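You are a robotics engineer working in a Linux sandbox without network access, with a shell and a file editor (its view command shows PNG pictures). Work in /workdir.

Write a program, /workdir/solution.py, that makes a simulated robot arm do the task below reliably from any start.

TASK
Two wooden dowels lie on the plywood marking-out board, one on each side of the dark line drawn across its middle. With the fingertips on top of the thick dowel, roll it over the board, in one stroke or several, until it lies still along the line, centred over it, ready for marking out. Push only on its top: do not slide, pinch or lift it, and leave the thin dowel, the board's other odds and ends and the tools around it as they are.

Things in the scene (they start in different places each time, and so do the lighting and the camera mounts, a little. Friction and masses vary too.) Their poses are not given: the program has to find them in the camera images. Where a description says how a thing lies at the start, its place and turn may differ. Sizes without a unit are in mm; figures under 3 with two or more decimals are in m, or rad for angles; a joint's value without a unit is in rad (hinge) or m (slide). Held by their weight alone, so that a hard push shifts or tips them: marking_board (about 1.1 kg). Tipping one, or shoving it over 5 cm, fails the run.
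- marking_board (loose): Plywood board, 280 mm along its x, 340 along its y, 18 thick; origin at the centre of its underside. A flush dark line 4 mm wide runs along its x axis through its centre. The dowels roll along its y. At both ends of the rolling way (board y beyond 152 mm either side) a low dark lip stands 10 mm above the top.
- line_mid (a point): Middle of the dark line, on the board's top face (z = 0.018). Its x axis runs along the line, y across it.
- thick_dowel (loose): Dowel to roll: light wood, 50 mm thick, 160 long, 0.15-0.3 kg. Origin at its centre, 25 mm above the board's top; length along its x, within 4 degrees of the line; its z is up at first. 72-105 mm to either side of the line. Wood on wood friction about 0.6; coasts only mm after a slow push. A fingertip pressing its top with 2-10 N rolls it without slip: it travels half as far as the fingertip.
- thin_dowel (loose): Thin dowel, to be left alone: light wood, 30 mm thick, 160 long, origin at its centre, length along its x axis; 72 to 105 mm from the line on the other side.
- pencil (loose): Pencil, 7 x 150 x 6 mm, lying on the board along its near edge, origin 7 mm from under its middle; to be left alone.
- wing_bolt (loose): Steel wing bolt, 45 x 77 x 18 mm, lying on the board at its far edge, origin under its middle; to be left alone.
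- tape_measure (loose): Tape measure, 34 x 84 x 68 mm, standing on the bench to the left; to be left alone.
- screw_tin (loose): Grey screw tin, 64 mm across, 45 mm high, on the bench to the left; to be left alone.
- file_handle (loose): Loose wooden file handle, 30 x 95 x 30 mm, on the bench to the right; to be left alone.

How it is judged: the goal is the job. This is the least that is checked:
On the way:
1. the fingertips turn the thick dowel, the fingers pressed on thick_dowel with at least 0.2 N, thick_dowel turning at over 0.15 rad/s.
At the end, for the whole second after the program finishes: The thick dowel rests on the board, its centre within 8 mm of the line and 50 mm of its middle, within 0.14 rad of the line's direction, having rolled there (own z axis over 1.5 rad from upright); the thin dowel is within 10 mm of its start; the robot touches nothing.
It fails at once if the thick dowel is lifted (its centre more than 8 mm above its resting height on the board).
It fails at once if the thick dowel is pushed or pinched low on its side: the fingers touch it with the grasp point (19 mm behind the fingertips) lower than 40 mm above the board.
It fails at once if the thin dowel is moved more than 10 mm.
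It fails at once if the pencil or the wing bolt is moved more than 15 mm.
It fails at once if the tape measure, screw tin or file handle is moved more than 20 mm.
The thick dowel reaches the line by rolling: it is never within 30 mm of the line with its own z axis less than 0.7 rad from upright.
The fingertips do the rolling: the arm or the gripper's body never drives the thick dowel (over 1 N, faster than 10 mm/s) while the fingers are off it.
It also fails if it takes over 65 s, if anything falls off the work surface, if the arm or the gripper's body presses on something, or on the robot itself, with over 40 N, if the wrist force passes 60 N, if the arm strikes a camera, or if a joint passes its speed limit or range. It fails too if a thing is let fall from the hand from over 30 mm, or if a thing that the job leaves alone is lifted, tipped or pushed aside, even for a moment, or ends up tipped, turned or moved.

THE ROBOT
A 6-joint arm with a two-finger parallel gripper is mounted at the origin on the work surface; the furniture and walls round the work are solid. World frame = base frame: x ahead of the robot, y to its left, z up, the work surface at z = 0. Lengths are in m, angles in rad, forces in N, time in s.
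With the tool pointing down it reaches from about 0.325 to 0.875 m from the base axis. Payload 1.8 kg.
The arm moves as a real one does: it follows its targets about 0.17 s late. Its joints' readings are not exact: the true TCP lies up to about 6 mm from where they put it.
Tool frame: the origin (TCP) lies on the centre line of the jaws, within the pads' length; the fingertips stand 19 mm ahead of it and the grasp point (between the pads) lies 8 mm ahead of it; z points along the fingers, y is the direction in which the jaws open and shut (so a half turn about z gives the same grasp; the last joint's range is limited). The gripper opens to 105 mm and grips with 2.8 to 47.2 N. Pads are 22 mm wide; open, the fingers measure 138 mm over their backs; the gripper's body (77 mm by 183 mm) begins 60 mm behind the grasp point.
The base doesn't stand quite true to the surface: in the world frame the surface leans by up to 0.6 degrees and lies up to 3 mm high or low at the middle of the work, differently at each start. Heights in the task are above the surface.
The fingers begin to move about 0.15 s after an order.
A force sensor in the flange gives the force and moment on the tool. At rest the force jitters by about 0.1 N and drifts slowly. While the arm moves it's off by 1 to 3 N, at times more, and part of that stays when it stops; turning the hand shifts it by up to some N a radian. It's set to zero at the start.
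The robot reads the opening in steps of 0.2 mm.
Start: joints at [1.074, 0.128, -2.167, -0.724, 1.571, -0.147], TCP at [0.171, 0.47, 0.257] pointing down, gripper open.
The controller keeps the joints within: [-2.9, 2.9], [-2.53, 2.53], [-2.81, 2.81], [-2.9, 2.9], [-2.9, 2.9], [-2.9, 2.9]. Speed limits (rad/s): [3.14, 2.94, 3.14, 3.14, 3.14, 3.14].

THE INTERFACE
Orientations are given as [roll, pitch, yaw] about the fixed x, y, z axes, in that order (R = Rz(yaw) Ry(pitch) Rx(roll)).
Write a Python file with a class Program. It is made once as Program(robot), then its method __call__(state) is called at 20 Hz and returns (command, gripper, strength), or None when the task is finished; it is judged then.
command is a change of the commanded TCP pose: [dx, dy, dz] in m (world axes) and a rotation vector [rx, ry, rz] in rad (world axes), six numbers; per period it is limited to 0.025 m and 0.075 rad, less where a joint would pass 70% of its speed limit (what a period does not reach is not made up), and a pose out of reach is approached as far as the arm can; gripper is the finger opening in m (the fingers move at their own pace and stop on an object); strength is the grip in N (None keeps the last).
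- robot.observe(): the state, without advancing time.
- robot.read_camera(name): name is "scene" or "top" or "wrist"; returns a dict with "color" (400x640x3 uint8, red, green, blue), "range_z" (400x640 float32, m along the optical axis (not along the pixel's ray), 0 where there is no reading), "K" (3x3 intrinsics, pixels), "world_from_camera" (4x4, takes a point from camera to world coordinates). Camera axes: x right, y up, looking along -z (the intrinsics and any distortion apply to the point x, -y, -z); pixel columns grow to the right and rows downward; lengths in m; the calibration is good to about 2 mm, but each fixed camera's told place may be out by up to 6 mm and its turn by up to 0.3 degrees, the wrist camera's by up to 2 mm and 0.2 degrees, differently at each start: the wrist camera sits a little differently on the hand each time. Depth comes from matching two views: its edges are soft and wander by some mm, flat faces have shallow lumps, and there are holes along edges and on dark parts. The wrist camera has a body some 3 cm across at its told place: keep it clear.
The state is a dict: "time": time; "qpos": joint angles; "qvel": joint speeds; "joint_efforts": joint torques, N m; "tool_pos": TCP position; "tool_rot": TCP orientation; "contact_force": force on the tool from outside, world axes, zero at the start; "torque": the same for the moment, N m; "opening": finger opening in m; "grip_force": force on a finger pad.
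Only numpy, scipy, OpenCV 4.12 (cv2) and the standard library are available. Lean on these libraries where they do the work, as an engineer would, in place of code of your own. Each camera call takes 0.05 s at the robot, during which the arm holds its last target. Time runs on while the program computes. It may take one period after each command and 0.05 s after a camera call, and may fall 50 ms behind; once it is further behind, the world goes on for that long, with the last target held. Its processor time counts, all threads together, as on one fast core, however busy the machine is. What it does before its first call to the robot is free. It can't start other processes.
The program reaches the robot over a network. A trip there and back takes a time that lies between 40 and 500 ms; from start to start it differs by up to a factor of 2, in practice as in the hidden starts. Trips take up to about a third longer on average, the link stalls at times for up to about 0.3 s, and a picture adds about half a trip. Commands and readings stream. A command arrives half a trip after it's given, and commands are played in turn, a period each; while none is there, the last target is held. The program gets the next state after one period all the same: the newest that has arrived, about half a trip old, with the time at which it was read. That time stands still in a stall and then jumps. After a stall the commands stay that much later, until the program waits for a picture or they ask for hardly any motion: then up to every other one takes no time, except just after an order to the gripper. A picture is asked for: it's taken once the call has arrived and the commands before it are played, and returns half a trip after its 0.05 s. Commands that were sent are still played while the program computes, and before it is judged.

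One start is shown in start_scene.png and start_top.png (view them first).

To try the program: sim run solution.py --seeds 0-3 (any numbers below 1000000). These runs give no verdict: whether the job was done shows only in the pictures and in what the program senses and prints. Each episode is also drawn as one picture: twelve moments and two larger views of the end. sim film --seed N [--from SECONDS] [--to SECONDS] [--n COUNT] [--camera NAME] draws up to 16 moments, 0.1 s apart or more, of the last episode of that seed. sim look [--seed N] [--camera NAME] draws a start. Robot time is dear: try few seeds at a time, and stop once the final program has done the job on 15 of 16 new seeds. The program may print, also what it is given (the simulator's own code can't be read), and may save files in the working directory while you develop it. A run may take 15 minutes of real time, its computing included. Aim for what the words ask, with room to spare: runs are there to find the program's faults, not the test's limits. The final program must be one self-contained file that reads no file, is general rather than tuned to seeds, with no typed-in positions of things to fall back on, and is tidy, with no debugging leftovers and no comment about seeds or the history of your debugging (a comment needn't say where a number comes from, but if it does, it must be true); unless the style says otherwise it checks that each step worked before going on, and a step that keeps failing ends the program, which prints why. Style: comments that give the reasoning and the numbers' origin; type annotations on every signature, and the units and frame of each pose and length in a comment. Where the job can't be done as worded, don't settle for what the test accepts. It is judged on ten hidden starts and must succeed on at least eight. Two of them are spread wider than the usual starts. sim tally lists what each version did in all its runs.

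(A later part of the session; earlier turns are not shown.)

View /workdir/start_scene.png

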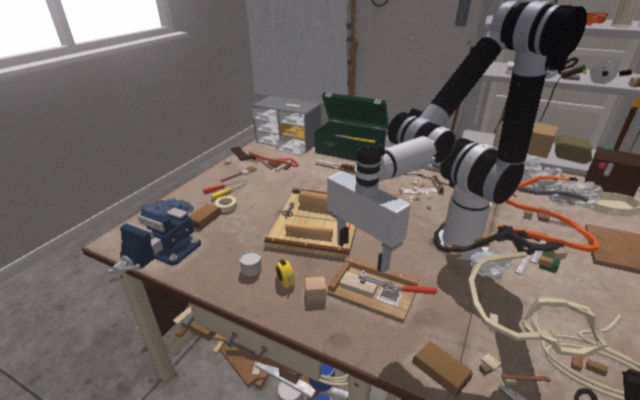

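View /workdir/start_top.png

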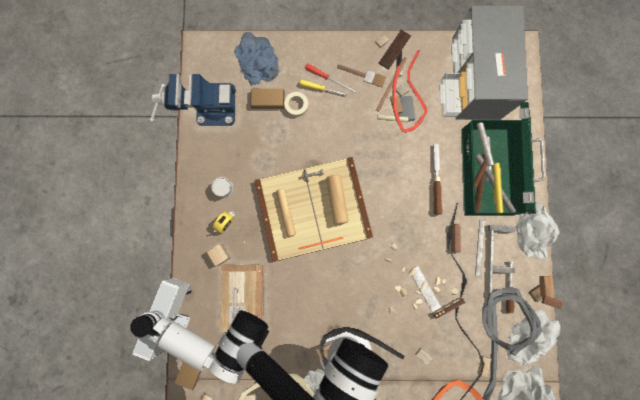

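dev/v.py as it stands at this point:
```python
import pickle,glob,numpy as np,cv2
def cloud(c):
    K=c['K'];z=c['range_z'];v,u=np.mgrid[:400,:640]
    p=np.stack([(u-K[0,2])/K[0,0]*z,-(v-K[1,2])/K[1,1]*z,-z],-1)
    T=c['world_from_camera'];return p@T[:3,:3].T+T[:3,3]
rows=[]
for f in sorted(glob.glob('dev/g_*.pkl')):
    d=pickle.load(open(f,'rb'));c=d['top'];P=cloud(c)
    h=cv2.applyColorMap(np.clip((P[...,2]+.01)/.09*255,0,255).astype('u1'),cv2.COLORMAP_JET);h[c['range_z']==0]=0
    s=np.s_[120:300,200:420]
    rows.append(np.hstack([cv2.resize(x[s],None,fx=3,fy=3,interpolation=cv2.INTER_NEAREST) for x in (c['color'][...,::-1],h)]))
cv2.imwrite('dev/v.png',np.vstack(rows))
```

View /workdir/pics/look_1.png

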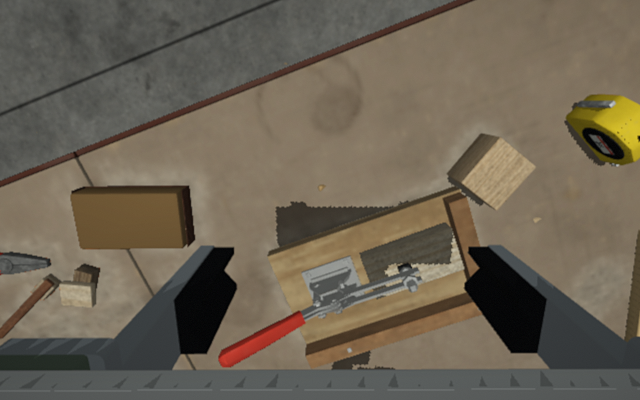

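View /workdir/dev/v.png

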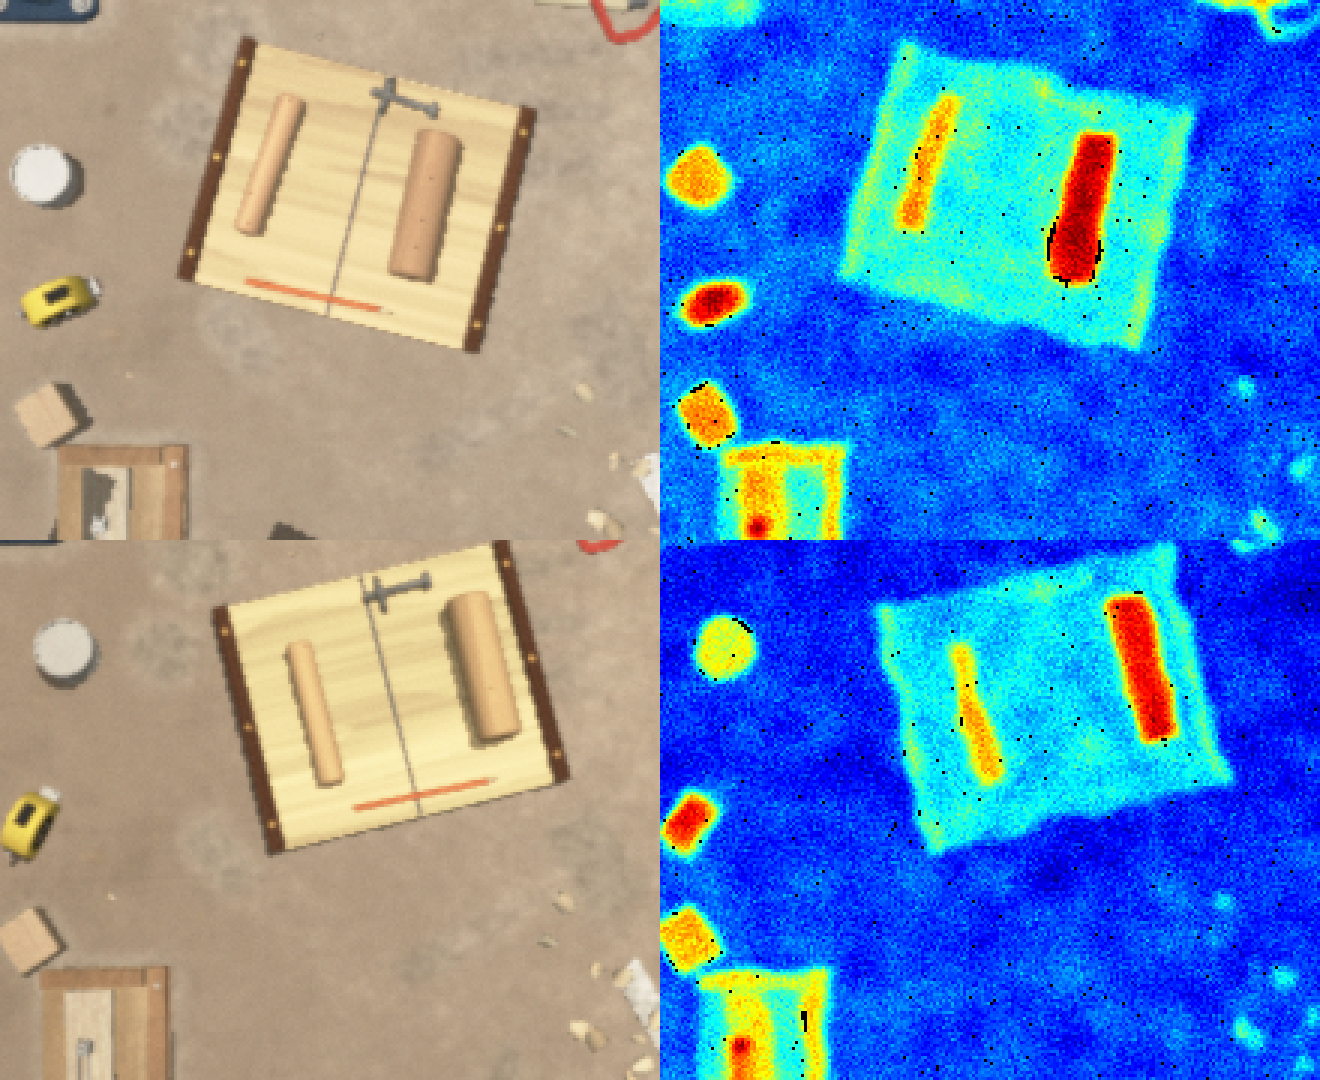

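```bash
cd /workdir; cat > dev/coarse.py <<'E'
import numpy as np, cv2
from scipy import ndimage
def cloud(c):
    K=c['K'];z=c['range_z'];v,u=np.mgrid[:400,:640]
    p=np.stack([(u-K[0,2])/K[0,0]*z,-(v-K[1,2])/K[1,1]*z,-z],-1)
    T=c['world_from_camera'];P=p@T[:3,:3].T+T[:3,3]
    return P[z>0]
def coarse(c):
    P=cloud(c); cell=.005; lo=np.array([.15,-.5]); n=(170,200)
    ij=np.floor((P[:,:2]-lo)/cell).astype(int)
    ok=(ij>=0).all(1)&(ij<n).all(1)
    k=np.ravel_multi_index(ij[ok].T,n)
    cnt=np.bincount(k,minlength=n[0]*n[1]).reshape(n)
    H=np.bincount(k,P[ok,2],n[0]*n[1]).reshape(n)/np.maximum(cnt,1)
    idx=ndimage.distance_transform_edt(cnt==0,return_distances=False,return_indices=True);H=H[tuple(idx)]
    bench=np.median(H[np.abs(H)<.012]); H=H-bench
    I=np.clip(H/.018,0,1).astype('f4')
    g=np.mgrid[-52:53,-52:53]*cell
    best=(-9,)
    for yaw in np.radians(np.arange(-90,90,3.)):
        x=g[0]*np.cos(yaw)+g[1]*np.sin(yaw);y=-g[0]*np.sin(yaw)+g[1]*np.cos(yaw)
        ins=(abs(x)<.14)&(abs(y)<.17);ring=(abs(x)<.165)&(abs(y)<.195)&~ins
        S=cv2.filter2D(I,-1,(ins/ins.sum()-ring/ring.sum()).astype('f4'),borderType=cv2.BORDER_REPLICATE)
        i=np.unravel_index(S.argmax(),n)
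        if S[i]>best[0]:best=(S[i],yaw,lo+(np.array(i)+.5)*cell)
    s,yaw,ctr=best
    R=np.array([[np.cos(yaw),-np.sin(yaw)],[np.sin(yaw),np.cos(yaw)]])
    q=(P[:,:2]-ctr)@R;h=P[:,2]-bench-.018
    m=(abs(q[:,0])<.135)&(abs(q[:,1])<.16)&(h>.038)&(h<.065)
    d=np.median(q[m],0)
    return s,yaw,ctr,bench,d,m.sum(),ctr+R@d
if __name__=='__main__':
    import glob,pickle,time
    for f in sorted(glob.glob('dev/g_*.pkl')):
        t=time.time();print(coarse(pickle.load(open(f,'rb'))['top']),time.time()-t)
E
python3 dev/coarse.py
cat > dev/head.py <<'E'
import pickle
from scipy.spatial.transform import Rotation as Rot
class Program:
    def __init__(s, robot):
        s.r=robot; s.g=s.run(); s.log=[]; s.pics=[]; s.open=.105
    def __call__(s, st):
        s.st=st
        c=next(s.g,None)
        if c is None:
            pickle.dump(dict(log=s.log,pics=s.pics),open('/workdir/dev/exp.pkl','wb')); return None
        s.log.append((st,s.p.copy()))
        return c,s.open,10.
    def step(s,p,R=None):
        R=s.R if R is None else R
        c=np.r_[p-s.p,(R*s.R.inv()).as_rotvec()]; s.p=np.array(p); s.R=R
        return c
    def move(s,p,R=None,v=.25,w=.9):
        R=s.R if R is None else R
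        p0,R0=s.p.copy(),s.R; rv=(R*R0.inv()).as_rotvec()
        n=int(max(np.linalg.norm(p-p0)/v,np.linalg.norm(rv)/w,.3)*1.5*20)
        for i in range(1,n+1):
            a=i/n;a=a*a*(3-2*a)
            yield s.step(p0+a*(p-p0),Rot.from_rotvec(a*rv)*R0)
    def wait(s,t):
        for i in range(int(t*20)): yield np.zeros(6)
    def pic(s):
        c=s.r.read_camera('wrist');c['st']=s.r.observe();c['cmd']=s.p.copy();s.pics.append(c);return c
E
cat > dev/body1.py <<'E'
    def run(s):
        s.p=s.st['tool_pos'].copy(); s.R=Rot.from_euler('xyz',s.st['tool_rot'])
        sc,yaw,ctr,bench,d,n,dw=coarse(s.r.read_camera('top'))
        print(sc,yaw,ctr,bench,d,n,dw)
        R=Rot.from_euler('xyz',[np.pi,0,yaw+np.pi/2])
        yield from s.move(np.r_[ctr,.24],R)
        yield from s.wait(.7); s.pic()
        yield from s.move(np.r_[dw,.15],R)
        yield from s.wait(.7); s.pic()
        s.open=.06
        yield from s.move(np.r_[dw,.11],R)
        yield from s.wait(.7); s.pic()
        s.open=0
        yield from s.wait(1.5); s.pic()
        s.pics.append(s.r.read_camera('scene'))
E
cat dev/coarse.py | sed '/^if __name__/,$d' | cat - dev/head.py dev/body1.py > dev/e1.py; sim run dev/e1.py --seeds 0; cp dev/exp.pkl dev/e1.pkl
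cat > dev/v2.py <<'E'
import pickle,sys,numpy as np,cv2
d=pickle.load(open(sys.argv[1],'rb'))
rows=[]
for c in d['pics'][:4]:
    K=c['K'];z=c['range_z'];v,u=np.mgrid[:400,:640]
    p=np.stack([(u-K[0,2])/K[0,0]*z,-(v-K[1,2])/K[1,1]*z,-z],-1)
    T=c['world_from_camera'];P=p@T[:3,:3].T+T[:3,3]
    h=cv2.applyColorMap(np.clip((P[...,2]+.01)/.12*255,0,255).astype('u1'),cv2.COLORMAP_JET);h[z==0]=0
    rows.append(np.hstack([c['color'][...,::-1],h]))
    print(c['st']['tool_pos']-c['cmd'],c['st']['opening'],z[z>0].min())
cv2.imwrite('dev/v.png',np.vstack(rows))
E
python3 dev/v2.py dev/e1.pkl
```

View /workdir/dev/v.png

```text
(np.float32(0.7276844), np.float64(-0.2617993877991494), array([0.5675, 0.0925]), np.float64(0.007631681983341854), array([-0.00776934, -0.07645068]), np.int64(567), array([0.5402085 , 0.02066517])) 1.3194291591644287
(np.float32(0.7616819), np.float64(0.20943951023931956), array([0.5775, 0.0325]), np.float64(0.004484060399336576), array([ 0.00027343, -0.09925998]), np.int64(452), array([ 0.59840477, -0.06453406])) 1.1753530502319336
seed 0: ran (10.48 s, 0.3 s of it while the program computed)
  peaks (forces smoothed over 0.04 s; joint_speed as a share of its limit): {'wrist_N': 1.19, 'joint_speed': 0.23}
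  printed:
    0.7264686 -0.2617993877991494 [0.5675 0.0875] 0.007723127816081754 [-0.0124189  -0.07301501] 503 [0.53660659 0.02018716]
seed 0 drawn, picture: /workdir/pics/film_3_0.png
1 run
[0.00026209 0.00049476 0.00129602] 0.104922 0.0636946
[0.00032057 0.00073616 0.00091128] 0.104922 0.06414914
[4.54810977e-04 7.24020126e-05 1.19117650e-03] 0.060099 0.064108625
[-0.00028163  0.00013518  0.00072244] 0.000402 0.063895606
```

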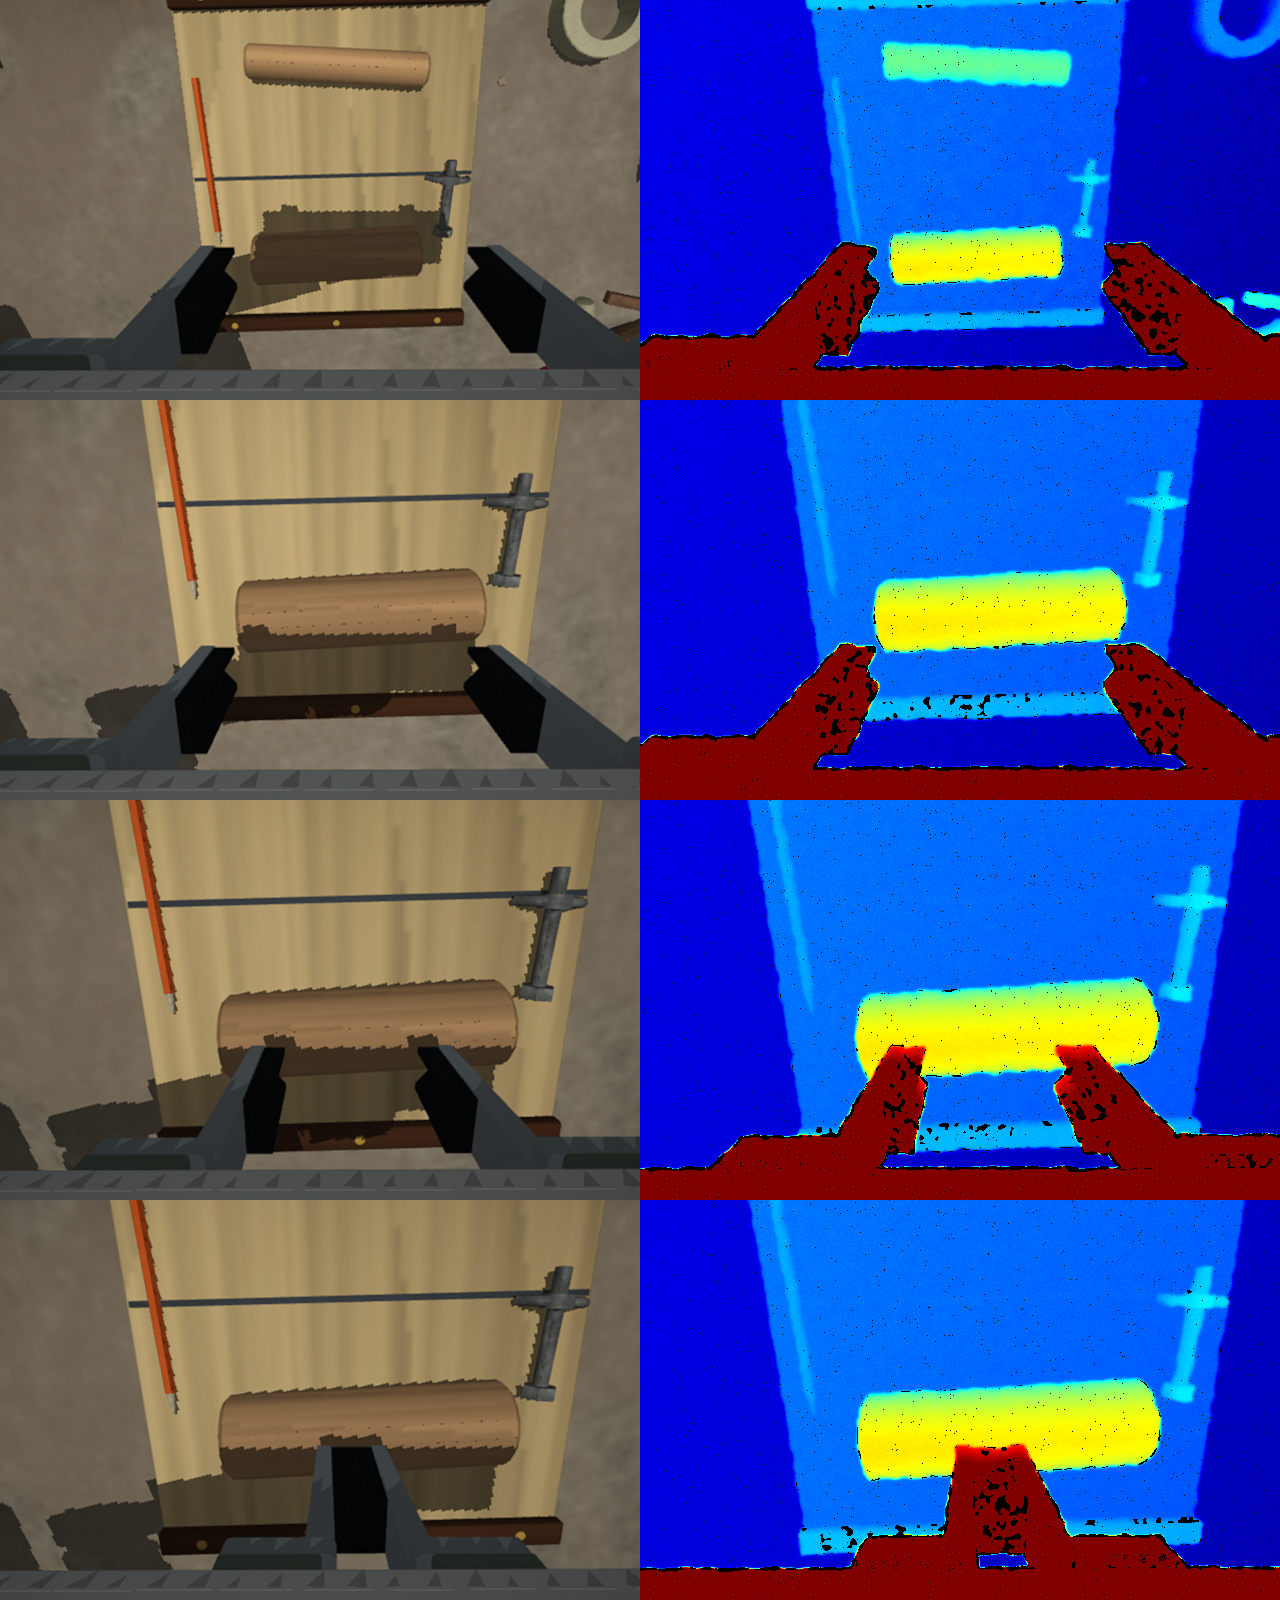

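```bash
cd /workdir; cat > dev/v3.py <<'E'
import pickle,numpy as np,cv2,sys
sys.path.insert(0,'dev')
from coarse import cloud
from scipy.spatial.transform import Rotation as Rot
d=pickle.load(open('dev/e1.pkl','rb'))
ims=[]
for c in (d['pics'][0],d['pics'][1]):
    P=cloud(c);R=Rot.from_euler('xyz',c['st']['tool_rot']).as_matrix()
    q=(P-c['st']['tool_pos'])@R*1000
    print((c['world_from_camera'][:3,3]-c['st']['tool_pos'])@R)
    q=q[(q[:,2]<24)&(q[:,2]>-30)&(abs(q[:,0])<30)&(abs(q[:,1])<80)]
    im=np.full((700,1300,3),255,'u1')
    for x,y,z in q:
        cv2.circle(im,(int(300+x*10),int(350+z*10)),1,(255,0,0) if y>0 else (0,0,255))
        cv2.circle(im,(int(400+abs(y)*10),int(350+z*10)),1,(255,0,0) if y>0 else (0,0,255))
    for z in(0,19):cv2.line(im,(0,350+z*10),(1300,350+z*10),(0,0,0))
    for x in(-11,0,11):cv2.line(im,(300+x*10,0),(300+x*10,700),(0,0,0))
    ims.append(im)
c=d['pics'][0]['color'][220:370,150:300,::-1]
ims[1]=np.zeros((700,1300,3),'u1');ims[1][:,:700]=cv2.resize((255*(c/255.)**.5).astype('u1'),(700,700),interpolation=cv2.INTER_CUBIC)
ims[1][:400,700:]=d['pics'][4]['color'][:,:600,::-1]
cv2.imwrite('dev/v.png',np.vstack(ims))
E
python3 dev/v3.py
```

View /workdir/dev/v.png

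View /workdir/pics/film_3_0.png

```text
[ 0.07153346 -0.01096955 -0.13502705]
[ 0.07152908 -0.01088578 -0.13510844]
```

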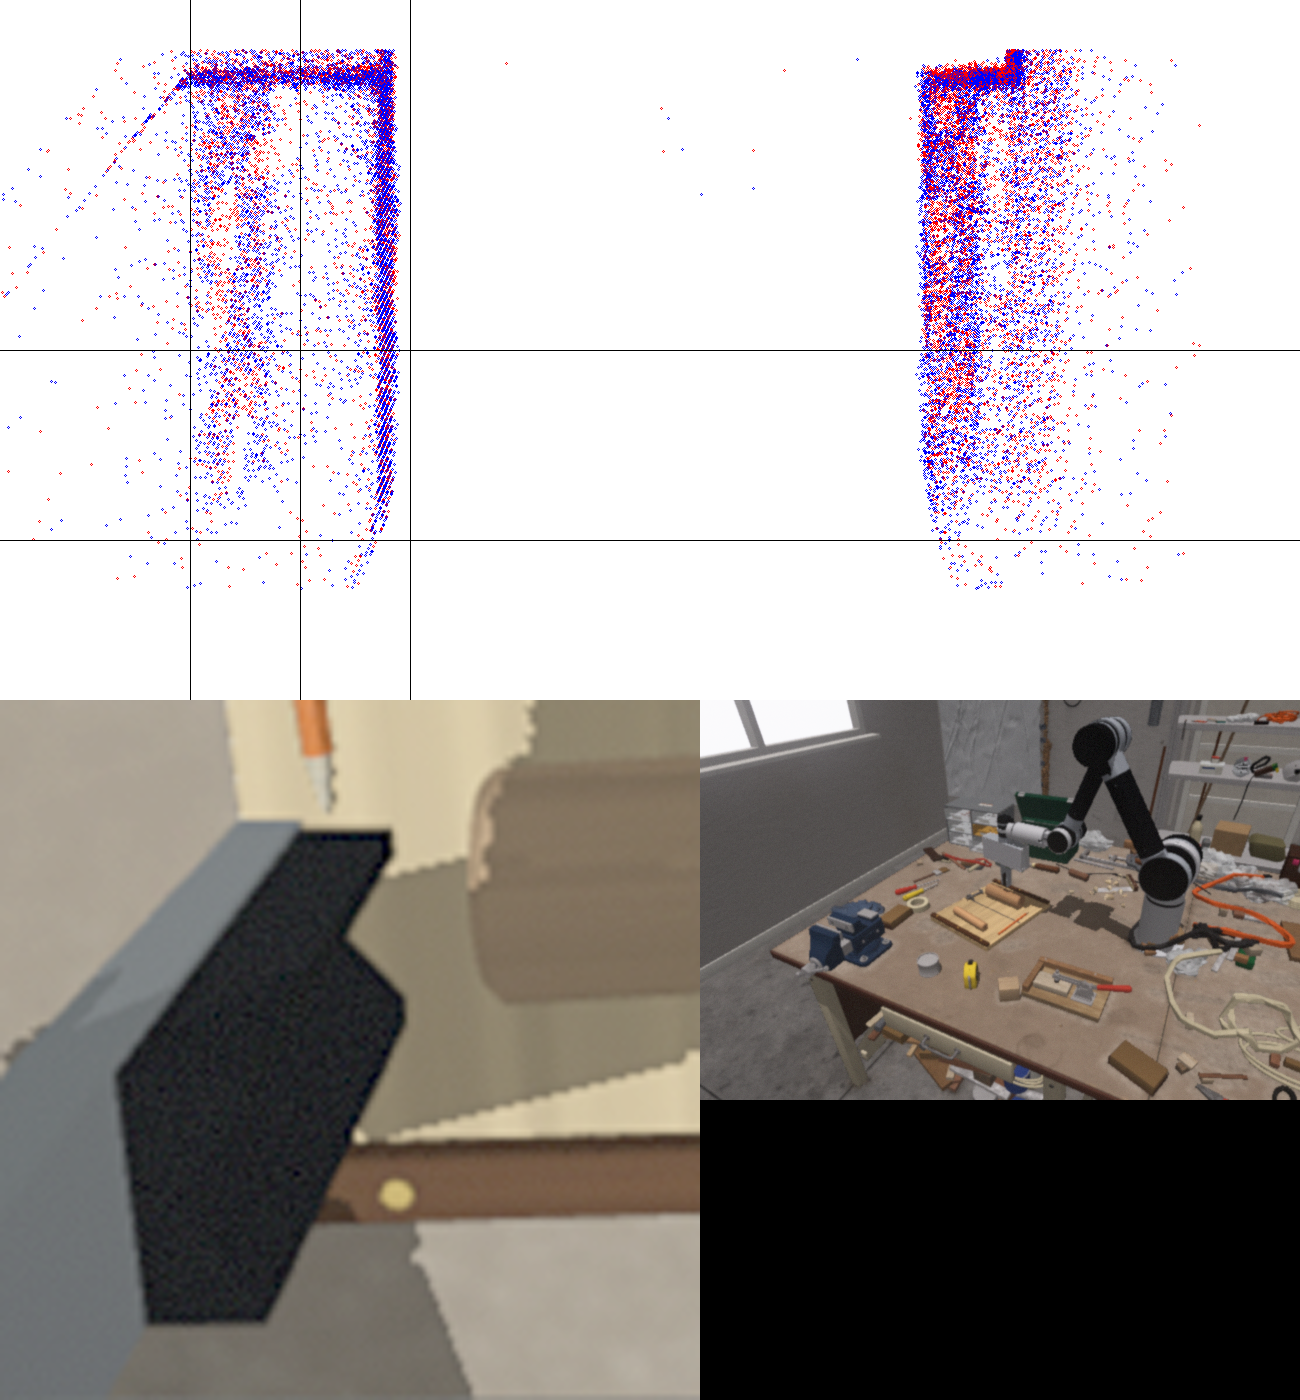

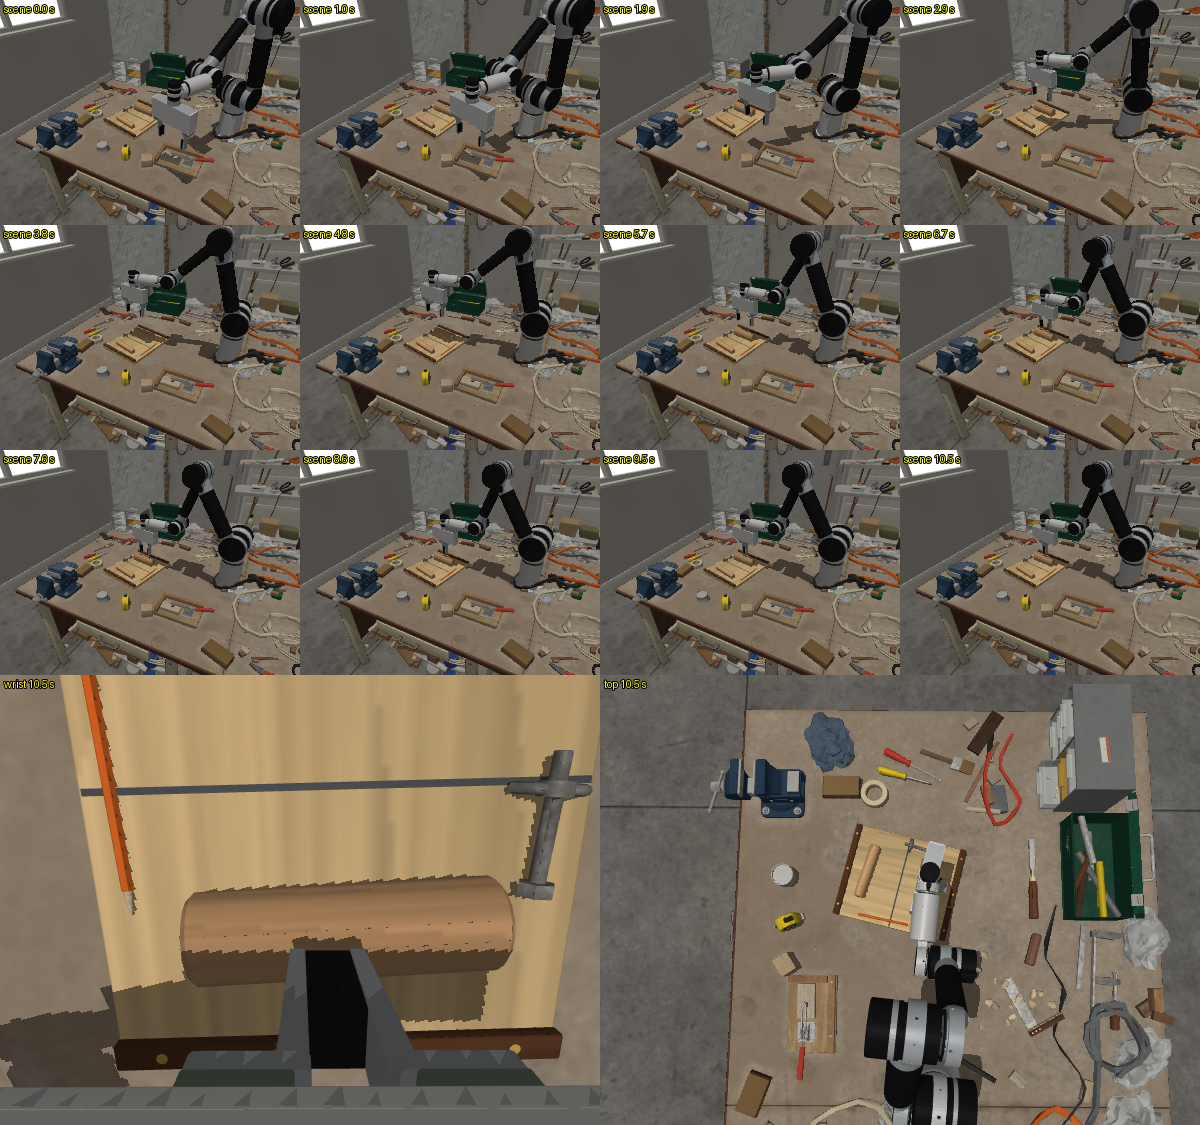

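```bash
cd /workdir; cat > dev/fine.py <<'E'
from scipy.optimize import least_squares
def fine(c,B,dy):
    """B: 4x4 board frame prior (top face)"""
    P=cloud(c)[::2]; q=(P-B[:3,3])@B[:3,:3]
    m=(abs(q[:,0])<.125)&(abs(q[:,1])<.14)&(abs(q[:,2])<.015)
    a=q[m][::5];A=np.c_[a[:,:2],np.ones(len(a))];co=np.array([0,0,np.median(a[:,2])])
    for tol in(.005,.003,.002):
        k=abs(A@co-a[:,2])<tol;co=np.linalg.lstsq(A[k],a[k,2],rcond=None)[0]
    n=np.array([-co[0],-co[1],1]);n/=np.linalg.norm(n);x=np.array([1,0,co[0]]);x/=np.linalg.norm(x)
    D=np.eye(4);D[:3,:3]=np.c_[x,np.cross(n,x),n];D[2,3]=co[2];B=B@D
    xs=np.arange(-.13,.1301,.002);ys=np.arange(-.03,.0301,.0005)
    X,Y=np.meshgrid(xs,ys);T=np.linalg.inv(c['world_from_camera'])@B
    pc=np.stack([X,Y,0*X],-1)@T[:3,:3].T+T[:3,3];K=c['K'];dep=-pc[...,2]
    u=(K[0,2]+K[0,0]*pc[...,0]/dep).astype('f4');v=(K[1,2]-K[1,1]*pc[...,1]/dep).astype('f4')
    g=cv2.remap(c['color'][...,0].astype('f4'),u,v,cv2.INTER_LINEAR);z=cv2.remap(c['range_z'],u,v,cv2.INTER_NEAREST)
    g=ndimage.uniform_filter1d(np.log(g+5),7,axis=0)
    ridge=np.minimum(np.roll(g,10,0),np.roll(g,-10,0))-g;ridge[:10]=0;ridge[-10:]=0
    ridge[(z>0)&(abs(z-dep)>.004)]=0
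    i=ridge.argmax(0);st=ridge.max(0);ok=st>.2
    px,py=xs[ok],ys[i[ok]]
    ln=None
    if ok.sum()>30:
        from scipy.stats import siegelslopes
        sl,ic=siegelslopes(py,px);k=abs(py-sl*px-ic)<.0015
        sl,ic=np.polyfit(px[k],py[k],1);ln=(k.sum(),sl,ic,np.median(st[ok]))
        if k.sum()>40:
            D=np.eye(4);t=np.arctan(sl);D[:2,:2]=[[np.cos(t),-np.sin(t)],[np.sin(t),np.cos(t)]];D[1,3]=ic;B=B@D
    q=(P-B[:3,3])@B[:3,:3]
    a=q[(abs(q[:,0])<.135)&(abs(q[:,1]-dy)<.045)&(q[:,2]>.036)&(q[:,2]<.056)]
    x0=np.mean(np.percentile(a[:,0],[2,98]));L=np.diff(np.percentile(a[:,0],[2,98]))/.96
    a=a[abs(a[:,0]-x0)<.072][::3]
    f=lambda p:np.hypot(a[:,1]-p[0]-p[1]*(a[:,0]-x0),a[:,2]-p[2])-.025
    r=least_squares(f,[np.median(a[:,1]),0,.025],loss='soft_l1',f_scale=.0005)
    return B,x0,r.x,L,ln,np.median(abs(r.fun)),co
def B0(yaw,ctr,bench):
    B=np.eye(4);B[:2,:2]=[[np.cos(yaw),-np.sin(yaw)],[np.sin(yaw),np.cos(yaw)]];B[:3,3]=[*ctr,bench+.018];return B
E
cat dev/coarse.py | sed '/^if __name__/,$d' | cat - dev/fine.py > dev/lib.py
cat > dev/t.py <<'E'
from lib import *
import pickle
np.set_printoptions(precision=4,suppress=True)
d=pickle.load(open('dev/e1.pkl','rb'))
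B=B0(-0.2618,[.5675,.0875],.0077)
for c in d['pics'][:4]:
    B,*r=fine(c,B,-.073);print(B[:3,3],B[:3,2],r)
E
python3 dev/t.py
cat > dev/body2.py <<'E'
    def run(s):
        np.set_printoptions(precision=4,suppress=True)
        s.p=s.st['tool_pos'].copy(); s.R=Rot.from_euler('xyz',s.st['tool_rot'])
        sc,yaw,ctr,bench,d,n,dw=coarse(s.r.read_camera('top'))
        sg=-np.sign(d[1]); s.open=.06
        R=Rot.from_euler('xyz',[np.pi,0,yaw+sg*np.pi/2])
        yield from s.move(np.r_[dw,.17],R)
        yield from s.wait(.5)
        B,x0,p,*r=fine(s.pic(),B0(yaw,ctr,bench),d[1]);print(x0,p,r)
        W=lambda x,y,z:B[:3,:3]@np.array([x,y,z])+B[:3,3]
        R=Rot.from_matrix(B[:3,:3])*Rot.from_euler('xyz',[np.pi,0,p[1]+sg*np.pi/2])
        yield from s.move(W(x0,p[0]-sg*.008,.05+.019+.012),R,v=.1)
        yield from s.wait(.5)
        B,x0,p,*r=fine(s.pic(),B,p[0]);print(x0,p,r)
        yield from s.move(W(x0,p[0]-sg*.008,.05+.019+.004),R,v=.1)
        yield from s.wait(.7)
        f0=s.st['contact_force'].copy(); print('touch',s.st['time'],W(x0,p[0],.069))
        for i in range(200):
            if (s.st['contact_force']-f0)[2]>5:break
            yield s.step(s.p-[0,0,.0001])
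        yield from s.wait(2)
        print('roll',s.st['time'])
        e=(Rot.from_matrix(B[:3,:3])*Rot.from_euler('z',p[1])).apply([0,sg,0])
        yield from s.move(s.p+e*.032,v=.02)
        yield from s.wait(1)
        yield from s.move(s.p+[0,0,.012],v=.02)
        yield from s.wait(.7)
        B,x0,p,*r=fine(s.pic(),B,p[0]+sg*.016);print(x0,p,r)
E
cat dev/lib.py dev/head.py dev/body2.py > dev/e2.py; sim run dev/e2.py --seeds 2; cp dev/exp.pkl dev/e2.pkl
cat > dev/pl.py <<'E'
import pickle,sys,numpy as np
d=pickle.load(open(sys.argv[1],'rb'));t0=float(sys.argv[2])
np.set_printoptions(precision=2,suppress=True,linewidth=200)
for st,p in d['log'][::2]:
    if st['time']>t0: print('%.2f'%st['time'],p*1000,(st['tool_pos']-p)*1000,st['contact_force'],st['torque'])
E
python3 dev/pl.py dev/e2.pkl 6; python3 -c "import matplotlib"
```

```text
[0.5673 0.0869 0.017 ] [ 0.0098 -0.007   0.9999] [np.float64(-0.0037438348907188126), array([-0.0739,  0.0312,  0.0248]), array([0.1559]), (np.int64(114), np.float64(0.024281165874771093), np.float64(-0.0006256262374821143), np.float32(0.9717059)), np.float64(0.0005016944231746763), array([-0.0113,  0.0042, -0.0087])]
[0.5675 0.0874 0.0174] [ 0.0092 -0.0074  0.9999] [np.float64(-0.004269371406860664), array([-0.0741,  0.0332,  0.0248]), array([0.1567]), (np.int64(114), np.float64(-4.7047537558297956e-05), np.float64(0.0004996426037936644), np.float32(0.98438215)), np.float64(0.00039986742155159044), array([0.0004, 0.0006, 0.0004])]
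[0.5675 0.0874 0.0175] [ 0.0092 -0.0071  0.9999] [np.float64(-0.004075001286109978), array([-0.0742,  0.0318,  0.0248]), array([0.1569]), (np.int64(114), np.float64(0.00032708768743161195), np.float64(-1.5059140900711106e-05), np.float32(1.0182536)), np.float64(0.00040564945271635497), array([ 0.0001, -0.0003,  0.0001])]
[0.5675 0.0874 0.0175] [ 0.0092 -0.0073  0.9999] [np.float64(-0.004015684766594536), array([-0.0742,  0.0313,  0.0248]), array([0.1566]), (np.int64(112), np.float64(0.00021311640604759392), np.float64(1.094556598583533e-05), np.float32(1.0234756)), np.float64(0.0004033507920456307), array([-0.0001,  0.0002,  0.    ])]
seed 2: ran (19.53 s, 0.47 s of it while the program computed)
  peaks (forces smoothed over 0.04 s; joint_speed as a share of its limit): {'wrist_N': 17.37, 'joint_speed': 0.21}
  printed:
    -0.010528769332160584 [-0.0828 -0.0611  0.0246] [array([0.1553]), (np.int64(119), np.float64(0.00722068631080804), np.float64(-0.003299727632046323), np.float32(1.0957229)), np.float64(0.00042352652756211945), array([-0.0043,  0.0083, -0.0047])]
    -0.010531470479098595 [-0.083  -0.061   0.0246] [array([0.1553]), (np.int64(117), np.float64(-0.00019855928396786502), np.float64(-1.851278257601613e-05), np.float32(1.131733)), np.float64(0.00041629729174332865), array([-0.0002,  0.0002, -0.0001])]
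    touch 7.925 [ 0.525  -0.0606  0.0828]
    roll 13.1333
    -0.011132310826394896 [-0.0667 -0.0606  0.0246] [array([0.1564]), (np.int64(117), np.float64(0.00018281212283906677), np.float64(8.968731496826588e-07), np.float32(1.1814986)), np.float64(0.0004349228774592137), array([ 0.0001, -0.0006, -0.0001])]
seed 2 drawn, picture: /workdir/pics/film_4_2.png
1 run
6.03 [523.47 -68.18  95.26] [ 1.16  2.84 16.11] [0.25 0.28 0.45] [-0.   -0.    0.01]
6.13 [523.47 -68.26  94.81] [0.56 1.69 8.32] [ 0.06 -0.13 -0.1 ] [ 0.   -0.02  0.  ]
6.23 [523.47 -68.26  94.81] [0.21 0.95 3.32] [ 0.3  -0.2  -0.16] [-0.01  0.    0.  ]
6.33 [523.47 -68.26  94.81] [0.17 0.59 1.24] [ 0.48 -0.32 -0.27] [ 0. -0. -0.]
6.43 [523.47 -68.26  94.81] [0.42 0.47 1.26] [ 0.38 -0.34  0.29] [ 0.01 -0.   -0.  ]
6.53 [523.47 -68.26  94.81] [0.53 0.42 1.41] [ 0.41 -0.23  0.1 ] [-0.01  0.   -0.01]
6.63 [523.46 -68.26  94.53] [0.49 0.45 1.68] [-0.05 -0.07 -0.17] [ 0.01  0.02 -0.01]
6.88 [523.45 -68.3   92.71] [0.46 0.5  3.48] [ 0.17 -0.2  -0.13] [-0.   -0.   -0.01]
6.97 [523.42 -68.36  90.08] [0.46 0.56 5.99] [ 0.02 -0.38  0.28] [ 0.   -0.01 -0.01]
7.08 [523.4  -68.4   87.73] [0.67 0.56 7.45] [-0.22  0.13  0.47] [-0.01  0.01 -0.01]
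7.17 [523.39 -68.43  86.7 ] [0.72 0.58 6.57] [0.3  0.37 0.27] [-0.   -0.   -0.01]
7.28 [523.39 -68.43  86.7 ] [0.65 0.58 3.71] [ 0.01 -0.33  0.74] [-0.02 -0.04 -0.  ]
7.38 [523.39 -68.43  86.7 ] [-0.2   0.82  1.23] [-0.12  0.34  0.01] [-0.01  0.01  0.01]
7.47 [523.39 -68.43  86.7 ] [-0.25  0.84  0.35] [-0.24 -0.01  0.19] [-0.01 -0.01  0.  ]
7.58 [523.39 -68.43  86.7 ] [-0.07  0.8   0.51] [0.25 0.15 0.07] [ 0.   -0.01 -0.  ]
7.68 [523.39 -68.43  86.7 ] [-0.04  0.77  0.55] [ 0.06 -0.35  0.14] [ 0.    0.01 -0.01]
7.78 [523.39 -68.43  86.7 ] [-0.02  0.79  0.56] [-0.16 -0.08  0.21] [-0.02 -0.01 -0.01]
7.88 [523.39 -68.43  86.7 ] [-0.03  0.77  0.56] [-0.06  0.27  0.03] [ 0.03 -0.01 -0.  ]
7.98 [523.39 -68.43  86.5 ] [-0.12  0.12  0.76] [0.18 0.01 0.1 ] [-0. -0. -0.]
8.07 [523.39 -68.43  86.3 ] [-0.13 -0.06  0.97] [-0.05  0.04  0.54] [-0.03 -0.    0.01]
8.18 [523.39 -68.43  86.1 ] [-0.12 -0.07  1.17] [ 0.1  -0.17  0.12] [-0.   -0.01  0.  ]
8.28 [523.39 -68.43  85.9 ] [-0.14 -0.06  1.35] [0.39 0.19 0.23] [0.   0.   0.02]
8.38 [523.39 -68.43  85.7 ] [ 0.25 -0.18  1.96] [-0.16 -0.23  0.49] [-0.02  0.    0.  ]
8.48 [523.39 -68.43  85.5 ] [ 0.3  -0.18  2.19] [ 0.35 -0.08  0.31] [-0.01 -0.01  0.  ]
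8.57 [523.39 -68.43  85.3 ] [ 0.13 -0.15  1.76] [ 0.27 -0.03 -0.39] [-0.    0.    0.01]
8.68 [523.39 -68.43  85.1 ] [-0.03 -0.1   1.33] [0.31 0.17 0.22] [-0.01  0.    0.  ]
8.78 [523.39 -68.43  84.9 ] [-0.04 -0.1   1.28] [ 0.22 -0.26  0.26] [ 0.01 -0.    0.  ]
8.88 [523.39 -68.43  84.7 ] [-0.01 -0.1   1.33] [ 0.4  -0.24 -0.13] [ 0.   -0.01 -0.  ]
8.97 [523.39 -68.43  84.5 ] [ 0.01 -0.09  1.37] [ 0.41 -0.35  0.25] [-0.01 -0.01  0.  ]
9.07 [523.39 -68.43  84.3 ] [ 0.01 -0.1   1.37] [-0.11 -0.07  0.35] [-0.   -0.    0.01]
9.18 [523.39 -68.43  84.1 ] [ 0.02 -0.11  1.37] [ 0.28 -0.16 -0.03] [-0.01  0.01 -0.  ]
9.28 [523.39 -68.43  83.9 ] [ 0.01 -0.1   1.35] [ 0.33 -0.4  -0.05] [-0.01  0.01  0.  ]
9.38 [523.39 -68.43  83.7 ] [ 0.02 -0.11  1.38] [ 0.12 -0.19  0.01] [-0. -0.  0.]
9.48 [523.39 -68.43  83.5 ] [ 0.02 -0.1   1.36] [-0.19  0.06  0.2 ] [-0.01 -0.   -0.01]
9.58 [523.39 -68.43  83.3 ] [ 0.04 -0.12  1.37] [ 0.32 -0.18  0.15] [ 0.01 -0.   -0.01]
9.62 [523.39 -68.43  83.1 ] [ 0.04 -0.12  1.51] [ 0.04 -0.13  0.06] [-0.02 -0.    0.01]
9.78 [523.39 -68.43  82.9 ] [ 0.05 -0.12  1.37] [ 0.03 -0.11  0.24] [-0.01  0.   -0.  ]
9.88 [523.39 -68.43  82.7 ] [ 0.05 -0.13  1.43] [0.18 0.11 0.12] [-0.01 -0.   -0.01]
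9.97 [523.39 -68.43  82.5 ] [ 0.07 -0.14  1.53] [ 0.4  -0.48  0.17] [-0.   -0.01  0.  ]
10.08 [523.39 -68.43  82.3 ] [ 0.07 -0.13  1.55] [ 0.2  -0.08  0.46] [-0.02 -0.01  0.01]
10.18 [523.39 -68.43  82.1 ] [ 0.07 -0.12  1.53] [0.13 0.25 0.14] [-0.01 -0.01 -0.01]
10.28 [523.39 -68.43  81.9 ] [ 0.08 -0.12  1.54] [ 0.2  -0.02 -0.27] [-0.01 -0.01 -0.  ]
10.38 [523.39 -68.43  81.7 ] [ 0.08 -0.12  1.52] [-0.02  0.44  0.37] [ 0.01  0.01 -0.  ]
10.48 [523.39 -68.43  81.5 ] [ 0.09 -0.13  1.52] [ 0.02 -0.27 -0.12] [0.01 0.01 0.  ]
10.57 [523.39 -68.43  81.3 ] [ 0.09 -0.13  1.55] [ 0.37 -0.16 -0.  ] [-0.   -0.    0.01]
10.68 [523.39 -68.43  81.1 ] [ 0.09 -0.13  1.53] [-0.11 -0.07 -0.16] [0. 0. 0.]
10.78 [523.39 -68.43  80.9 ] [ 0.1  -0.13  1.54] [0.15 0.1  0.14] [-0.01  0.02  0.  ]
10.88 [523.39 -68.43  80.7 ] [0.19 0.3  1.59] [-0.08 -0.3   0.57] [-0.   -0.01 -0.  ]
10.98 [523.39 -68.43  80.5 ] [0.34 0.73 1.71] [-0.39 -0.01  2.2 ] [ 0.07  0.19 -0.02]
11.08 [523.39 -68.43  80.3 ] [0.4  0.75 1.84] [-1.92 -0.01  4.76] [0.16 0.51 0.01]
11.18 [523.39 -68.43  80.3 ] [0.48 0.73 1.78] [-2.58  0.24  6.63] [0.24 0.7  0.01]
11.28 [523.39 -68.43  80.3 ] [0.58 0.7  1.74] [-3.47  0.77  8.39] [0.27 0.86 0.02]
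11.38 [523.39 -68.43  80.3 ] [0.65 0.68 1.68] [-3.67  0.39  9.23] [0.31 0.96 0.04]
11.47 [523.39 -68.43  80.3 ] [0.69 0.65 1.69] [-4.5   0.14 10.08] [0.33 1.06 0.06]
11.57 [523.39 -68.43  80.3 ] [0.7  0.69 1.69] [-4.13  0.32 10.02] [0.33 1.07 0.05]
11.68 [523.39 -68.43  80.3 ] [0.7  0.67 1.7 ] [-4.33  0.31  9.72] [0.33 1.09 0.04]
11.78 [523.39 -68.43  80.3 ] [0.71 0.67 1.72] [-4.13  0.61  9.88] [0.32 1.08 0.05]
11.88 [523.39 -68.43  80.3 ] [0.7  0.68 1.69] [-4.25  0.5   9.78] [0.33 1.08 0.04]
11.97 [523.39 -68.43  80.3 ] [0.7  0.68 1.68] [-3.96  0.52  9.98] [0.34 1.08 0.05]
12.08 [523.39 -68.43  80.3 ] [0.7  0.66 1.7 ] [-4.38  0.48 10.18] [0.34 1.09 0.05]
12.18 [523.39 -68.43  80.3 ] [0.71 0.66 1.71] [-4.29  0.64  9.89] [0.33 1.1  0.05]
12.28 [523.39 -68.43  80.3 ] [0.69 0.67 1.69] [-4.48  0.47  9.97] [0.33 1.09 0.03]
12.38 [523.39 -68.43  80.3 ] [0.7  0.67 1.7 ] [-4.37  0.4   9.8 ] [0.34 1.08 0.04]
12.48 [523.39 -68.43  80.3 ] [0.7  0.67 1.7 ] [-4.2   0.58  9.83] [0.34 1.08 0.05]
12.58 [523.39 -68.43  80.3 ] [0.69 0.66 1.68] [-4.33  0.45  9.88] [0.33 1.09 0.05]
12.68 [523.39 -68.43  80.3 ] [0.7  0.69 1.69] [-4.25  0.65  9.86] [0.32 1.07 0.04]
12.78 [523.39 -68.43  80.3 ] [0.7  0.67 1.7 ] [-4.21  0.73  9.73] [0.32 1.08 0.03]
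12.88 [523.39 -68.43  80.3 ] [0.7  0.67 1.69] [-4.19  0.52  9.85] [0.34 1.08 0.04]
12.98 [523.39 -68.43  80.3 ] [0.69 0.67 1.69] [-4.39  0.47  9.47] [0.33 1.08 0.04]
13.08 [523.39 -68.43  80.3 ] [0.71 0.66 1.7 ] [-4.1   0.38  9.54] [0.33 1.1  0.05]
13.18 [523.44 -68.26  80.3 ] [0.66 0.5  1.71] [-4.41  0.61  9.68] [0.32 1.09 0.05]
13.28 [523.56 -67.79  80.31] [0.52 0.03 1.67] [-4.07  0.35  9.78] [0.33 1.08 0.05]
13.38 [523.76 -67.04  80.31] [ 0.33 -0.71  1.69] [-4.14  0.7   9.78] [0.32 1.09 0.03]
13.48 [524.03 -66.05  80.32] [ 0.06 -1.7   1.67] [-4.41  0.35 10.07] [0.33 1.09 0.04]
13.58 [524.36 -64.83  80.33] [-0.22 -2.63  1.67] [-3.66 -0.2   9.47] [ 0.26  0.93 -0.  ]
13.68 [524.74 -63.41  80.35] [-0.42 -3.08  1.69] [-0.87 -0.12  8.97] [ 0.16  0.48 -0.08]
13.78 [525.17 -61.84  80.36] [-0.63 -3.61  1.76] [ 1.65 -0.83  8.12] [ 0.06  0.07 -0.04]
13.88 [525.63 -60.12  80.37] [-0.88 -4.1   1.78] [ 3.52 -1.09  7.77] [-0.06 -0.33 -0.03]
13.97 [526.12 -58.3   80.39] [-1.14 -4.63  1.85] [ 3.21 -1.13  6.43] [-0.06 -0.3  -0.03]
14.08 [526.63 -56.4   80.4 ] [-1.42 -4.77  1.85] [ 3.23 -1.09  6.94] [-0.06 -0.32 -0.01]
14.18 [527.16 -54.46  80.42] [-1.75 -4.94  1.83] [ 3.44 -1.17  7.31] [-0.06 -0.32 -0.03]
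14.28 [527.69 -52.49  80.44] [-1.84 -5.25  1.87] [ 1.07 -0.69  6.75] [ 0.02  0.06 -0.02]
14.38 [528.22 -50.52  80.46] [-1.79 -5.29  1.76] [-0.58 -0.52 11.46] [0.18 0.61 0.01]
14.47 [528.74 -48.6   80.47] [-1.79 -5.29  1.8 ] [-0.78 -0.3  10.2 ] [0.16 0.58 0.01]
14.58 [529.24 -46.73  80.49] [-1.71 -5.    1.85] [-1.43  0.43  9.62] [0.15 0.63 0.01]
14.68 [529.72 -44.96  80.5 ] [-1.71 -4.99  1.88] [-1.46  0.39  9.21] [ 0.18  0.69 -0.01]
14.78 [530.16 -43.31  80.52] [-1.59 -4.54  1.92] [-2.22  0.31  8.71] [ 0.18  0.74 -0.  ]
14.88 [530.57 -41.82  80.53] [-1.49 -4.19  1.96] [-2.51  0.36  8.18] [ 0.18  0.81 -0.  ]
14.98 [530.92 -40.5   80.54] [-1.36 -3.75  1.98] [-3.    0.4   8.25] [ 0.19  0.84 -0.01]
15.08 [531.22 -39.38  80.55] [-1.22 -3.2   2.01] [-3.38  0.72  7.68] [ 0.19  0.87 -0.01]
15.18 [531.46 -38.51  80.56] [-1.04 -2.61  2.05] [-3.31  0.92  7.14] [0.19 0.9  0.01]
15.28 [531.63 -37.89  80.56] [-0.87 -1.92  2.05] [-3.21  0.74  7.49] [0.19 0.84 0.01]
15.38 [531.71 -37.57  80.57] [-0.64 -1.15  2.02] [-2.87  0.93  7.61] [ 0.17  0.87 -0.01]
15.48 [531.72 -37.53  80.57] [-0.44 -0.34  2.05] [-2.72  0.45  8.02] [0.18 0.83 0.  ]
15.58 [531.72 -37.53  80.57] [-0.27  0.28  2.05] [-2.75  0.71  7.74] [ 0.17  0.84 -0.01]
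15.68 [531.72 -37.53  80.57] [-0.19  0.58  2.05] [-2.5   0.63  7.63] [0.17 0.84 0.  ]
15.78 [531.72 -37.53  80.57] [-0.16  0.68  2.05] [-2.66  0.69  7.7 ] [ 0.16  0.83 -0.01]
15.88 [531.72 -37.53  80.57] [-0.15  0.7   2.05] [-2.57  0.63  7.36] [ 0.17  0.83 -0.  ]
15.98 [531.72 -37.53  80.57] [-0.15  0.7   2.05] [-2.63  0.73  7.44] [ 0.15  0.82 -0.01]
16.08 [531.72 -37.53  80.57] [-0.15  0.68  2.05] [-2.97  0.7   7.7 ] [ 0.17  0.84 -0.01]
16.18 [531.72 -37.53  80.57] [-0.15  0.7   2.05] [-2.95  0.79  7.63] [0.16 0.84 0.01]
16.27 [531.72 -37.53  80.57] [-0.15  0.7   2.05] [-3.08  0.24  7.65] [ 0.16  0.83 -0.  ]
16.38 [531.72 -37.53  80.57] [-0.14  0.69  2.07] [-3.06  0.76  7.74] [0.17 0.83 0.  ]
16.48 [531.72 -37.53  80.69] [-0.15  0.7   1.94] [-2.92  0.78  7.77] [ 0.17  0.83 -0.  ]
16.57 [531.72 -37.53  81.56] [-0.15  0.69  1.06] [-2.64  0.7   7.81] [ 0.17  0.82 -0.03]
16.68 [531.72 -37.53  83.07] [-0.14  0.71 -0.45] [-3.    0.5   7.28] [ 0.17  0.84 -0.  ]
16.78 [531.72 -37.53  84.99] [-0.17  0.71 -2.4 ] [-1.75  0.12  8.7 ] [0.11 0.66 0.01]
16.79 [531.72 -37.53  87.1 ] [-0.19  0.71 -4.53] [-0.99  0.16  9.16] [ 0.1   0.59 -0.01]
16.98 [531.72 -37.53  89.14] [-0.14  0.69 -6.87] [-3.25  0.82 18.14] [0.26 1.35 0.  ]
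17.07 [531.72 -37.53  90.89] [-0.2   0.71 -8.5 ] [ 1.73 -0.66 10.09] [-0.03  0.12  0.01]
17.18 [531.72 -37.53  92.11] [-1.01  0.88 -9.68] [ 0.85 -0.69  1.53] [-0.06 -0.21  0.01]
17.27 [531.72 -37.53  92.57] [-2.12  1.12 -9.44] [ 0.12  0.01 -0.4 ] [-0. -0.  0.]
17.38 [531.72 -37.53  92.57] [-2.03  1.11 -6.26] [-0.08  0.61  0.02] [ 0.01 -0.01  0.01]
17.48 [531.72 -37.53  92.57] [-0.57  0.8  -2.12] [ 0.35  0.05 -0.55] [0.01 0.01 0.  ]
17.58 [531.72 -37.53  92.57] [0.07 0.63 0.06] [ 0.14 -0.21  0.17] [ 0.01 -0.   -0.01]
17.68 [531.72 -37.53  92.57] [0.2  0.76 0.71] [-0.03  0.11 -0.51] [ 0.02 -0.01  0.01]
17.77 [531.72 -37.53  92.57] [0.15 0.78 0.66] [ 0.11 -0.24 -0.19] [0.   0.02 0.01]
17.88 [531.72 -37.53  92.57] [0.13 0.79 0.62] [ 0.17 -0.14 -0.21] [ 0.    0.01 -0.  ]
17.98 [531.72 -37.53  92.57] [0.18 0.77 0.63] [-0.04  0.04 -0.16] [-0.01  0.01  0.  ]
Traceback (most recent call last):
  File "<string>", line 1, in <module>
    import matplotlib
ModuleNotFoundError: No module named 'matplotlib'
```

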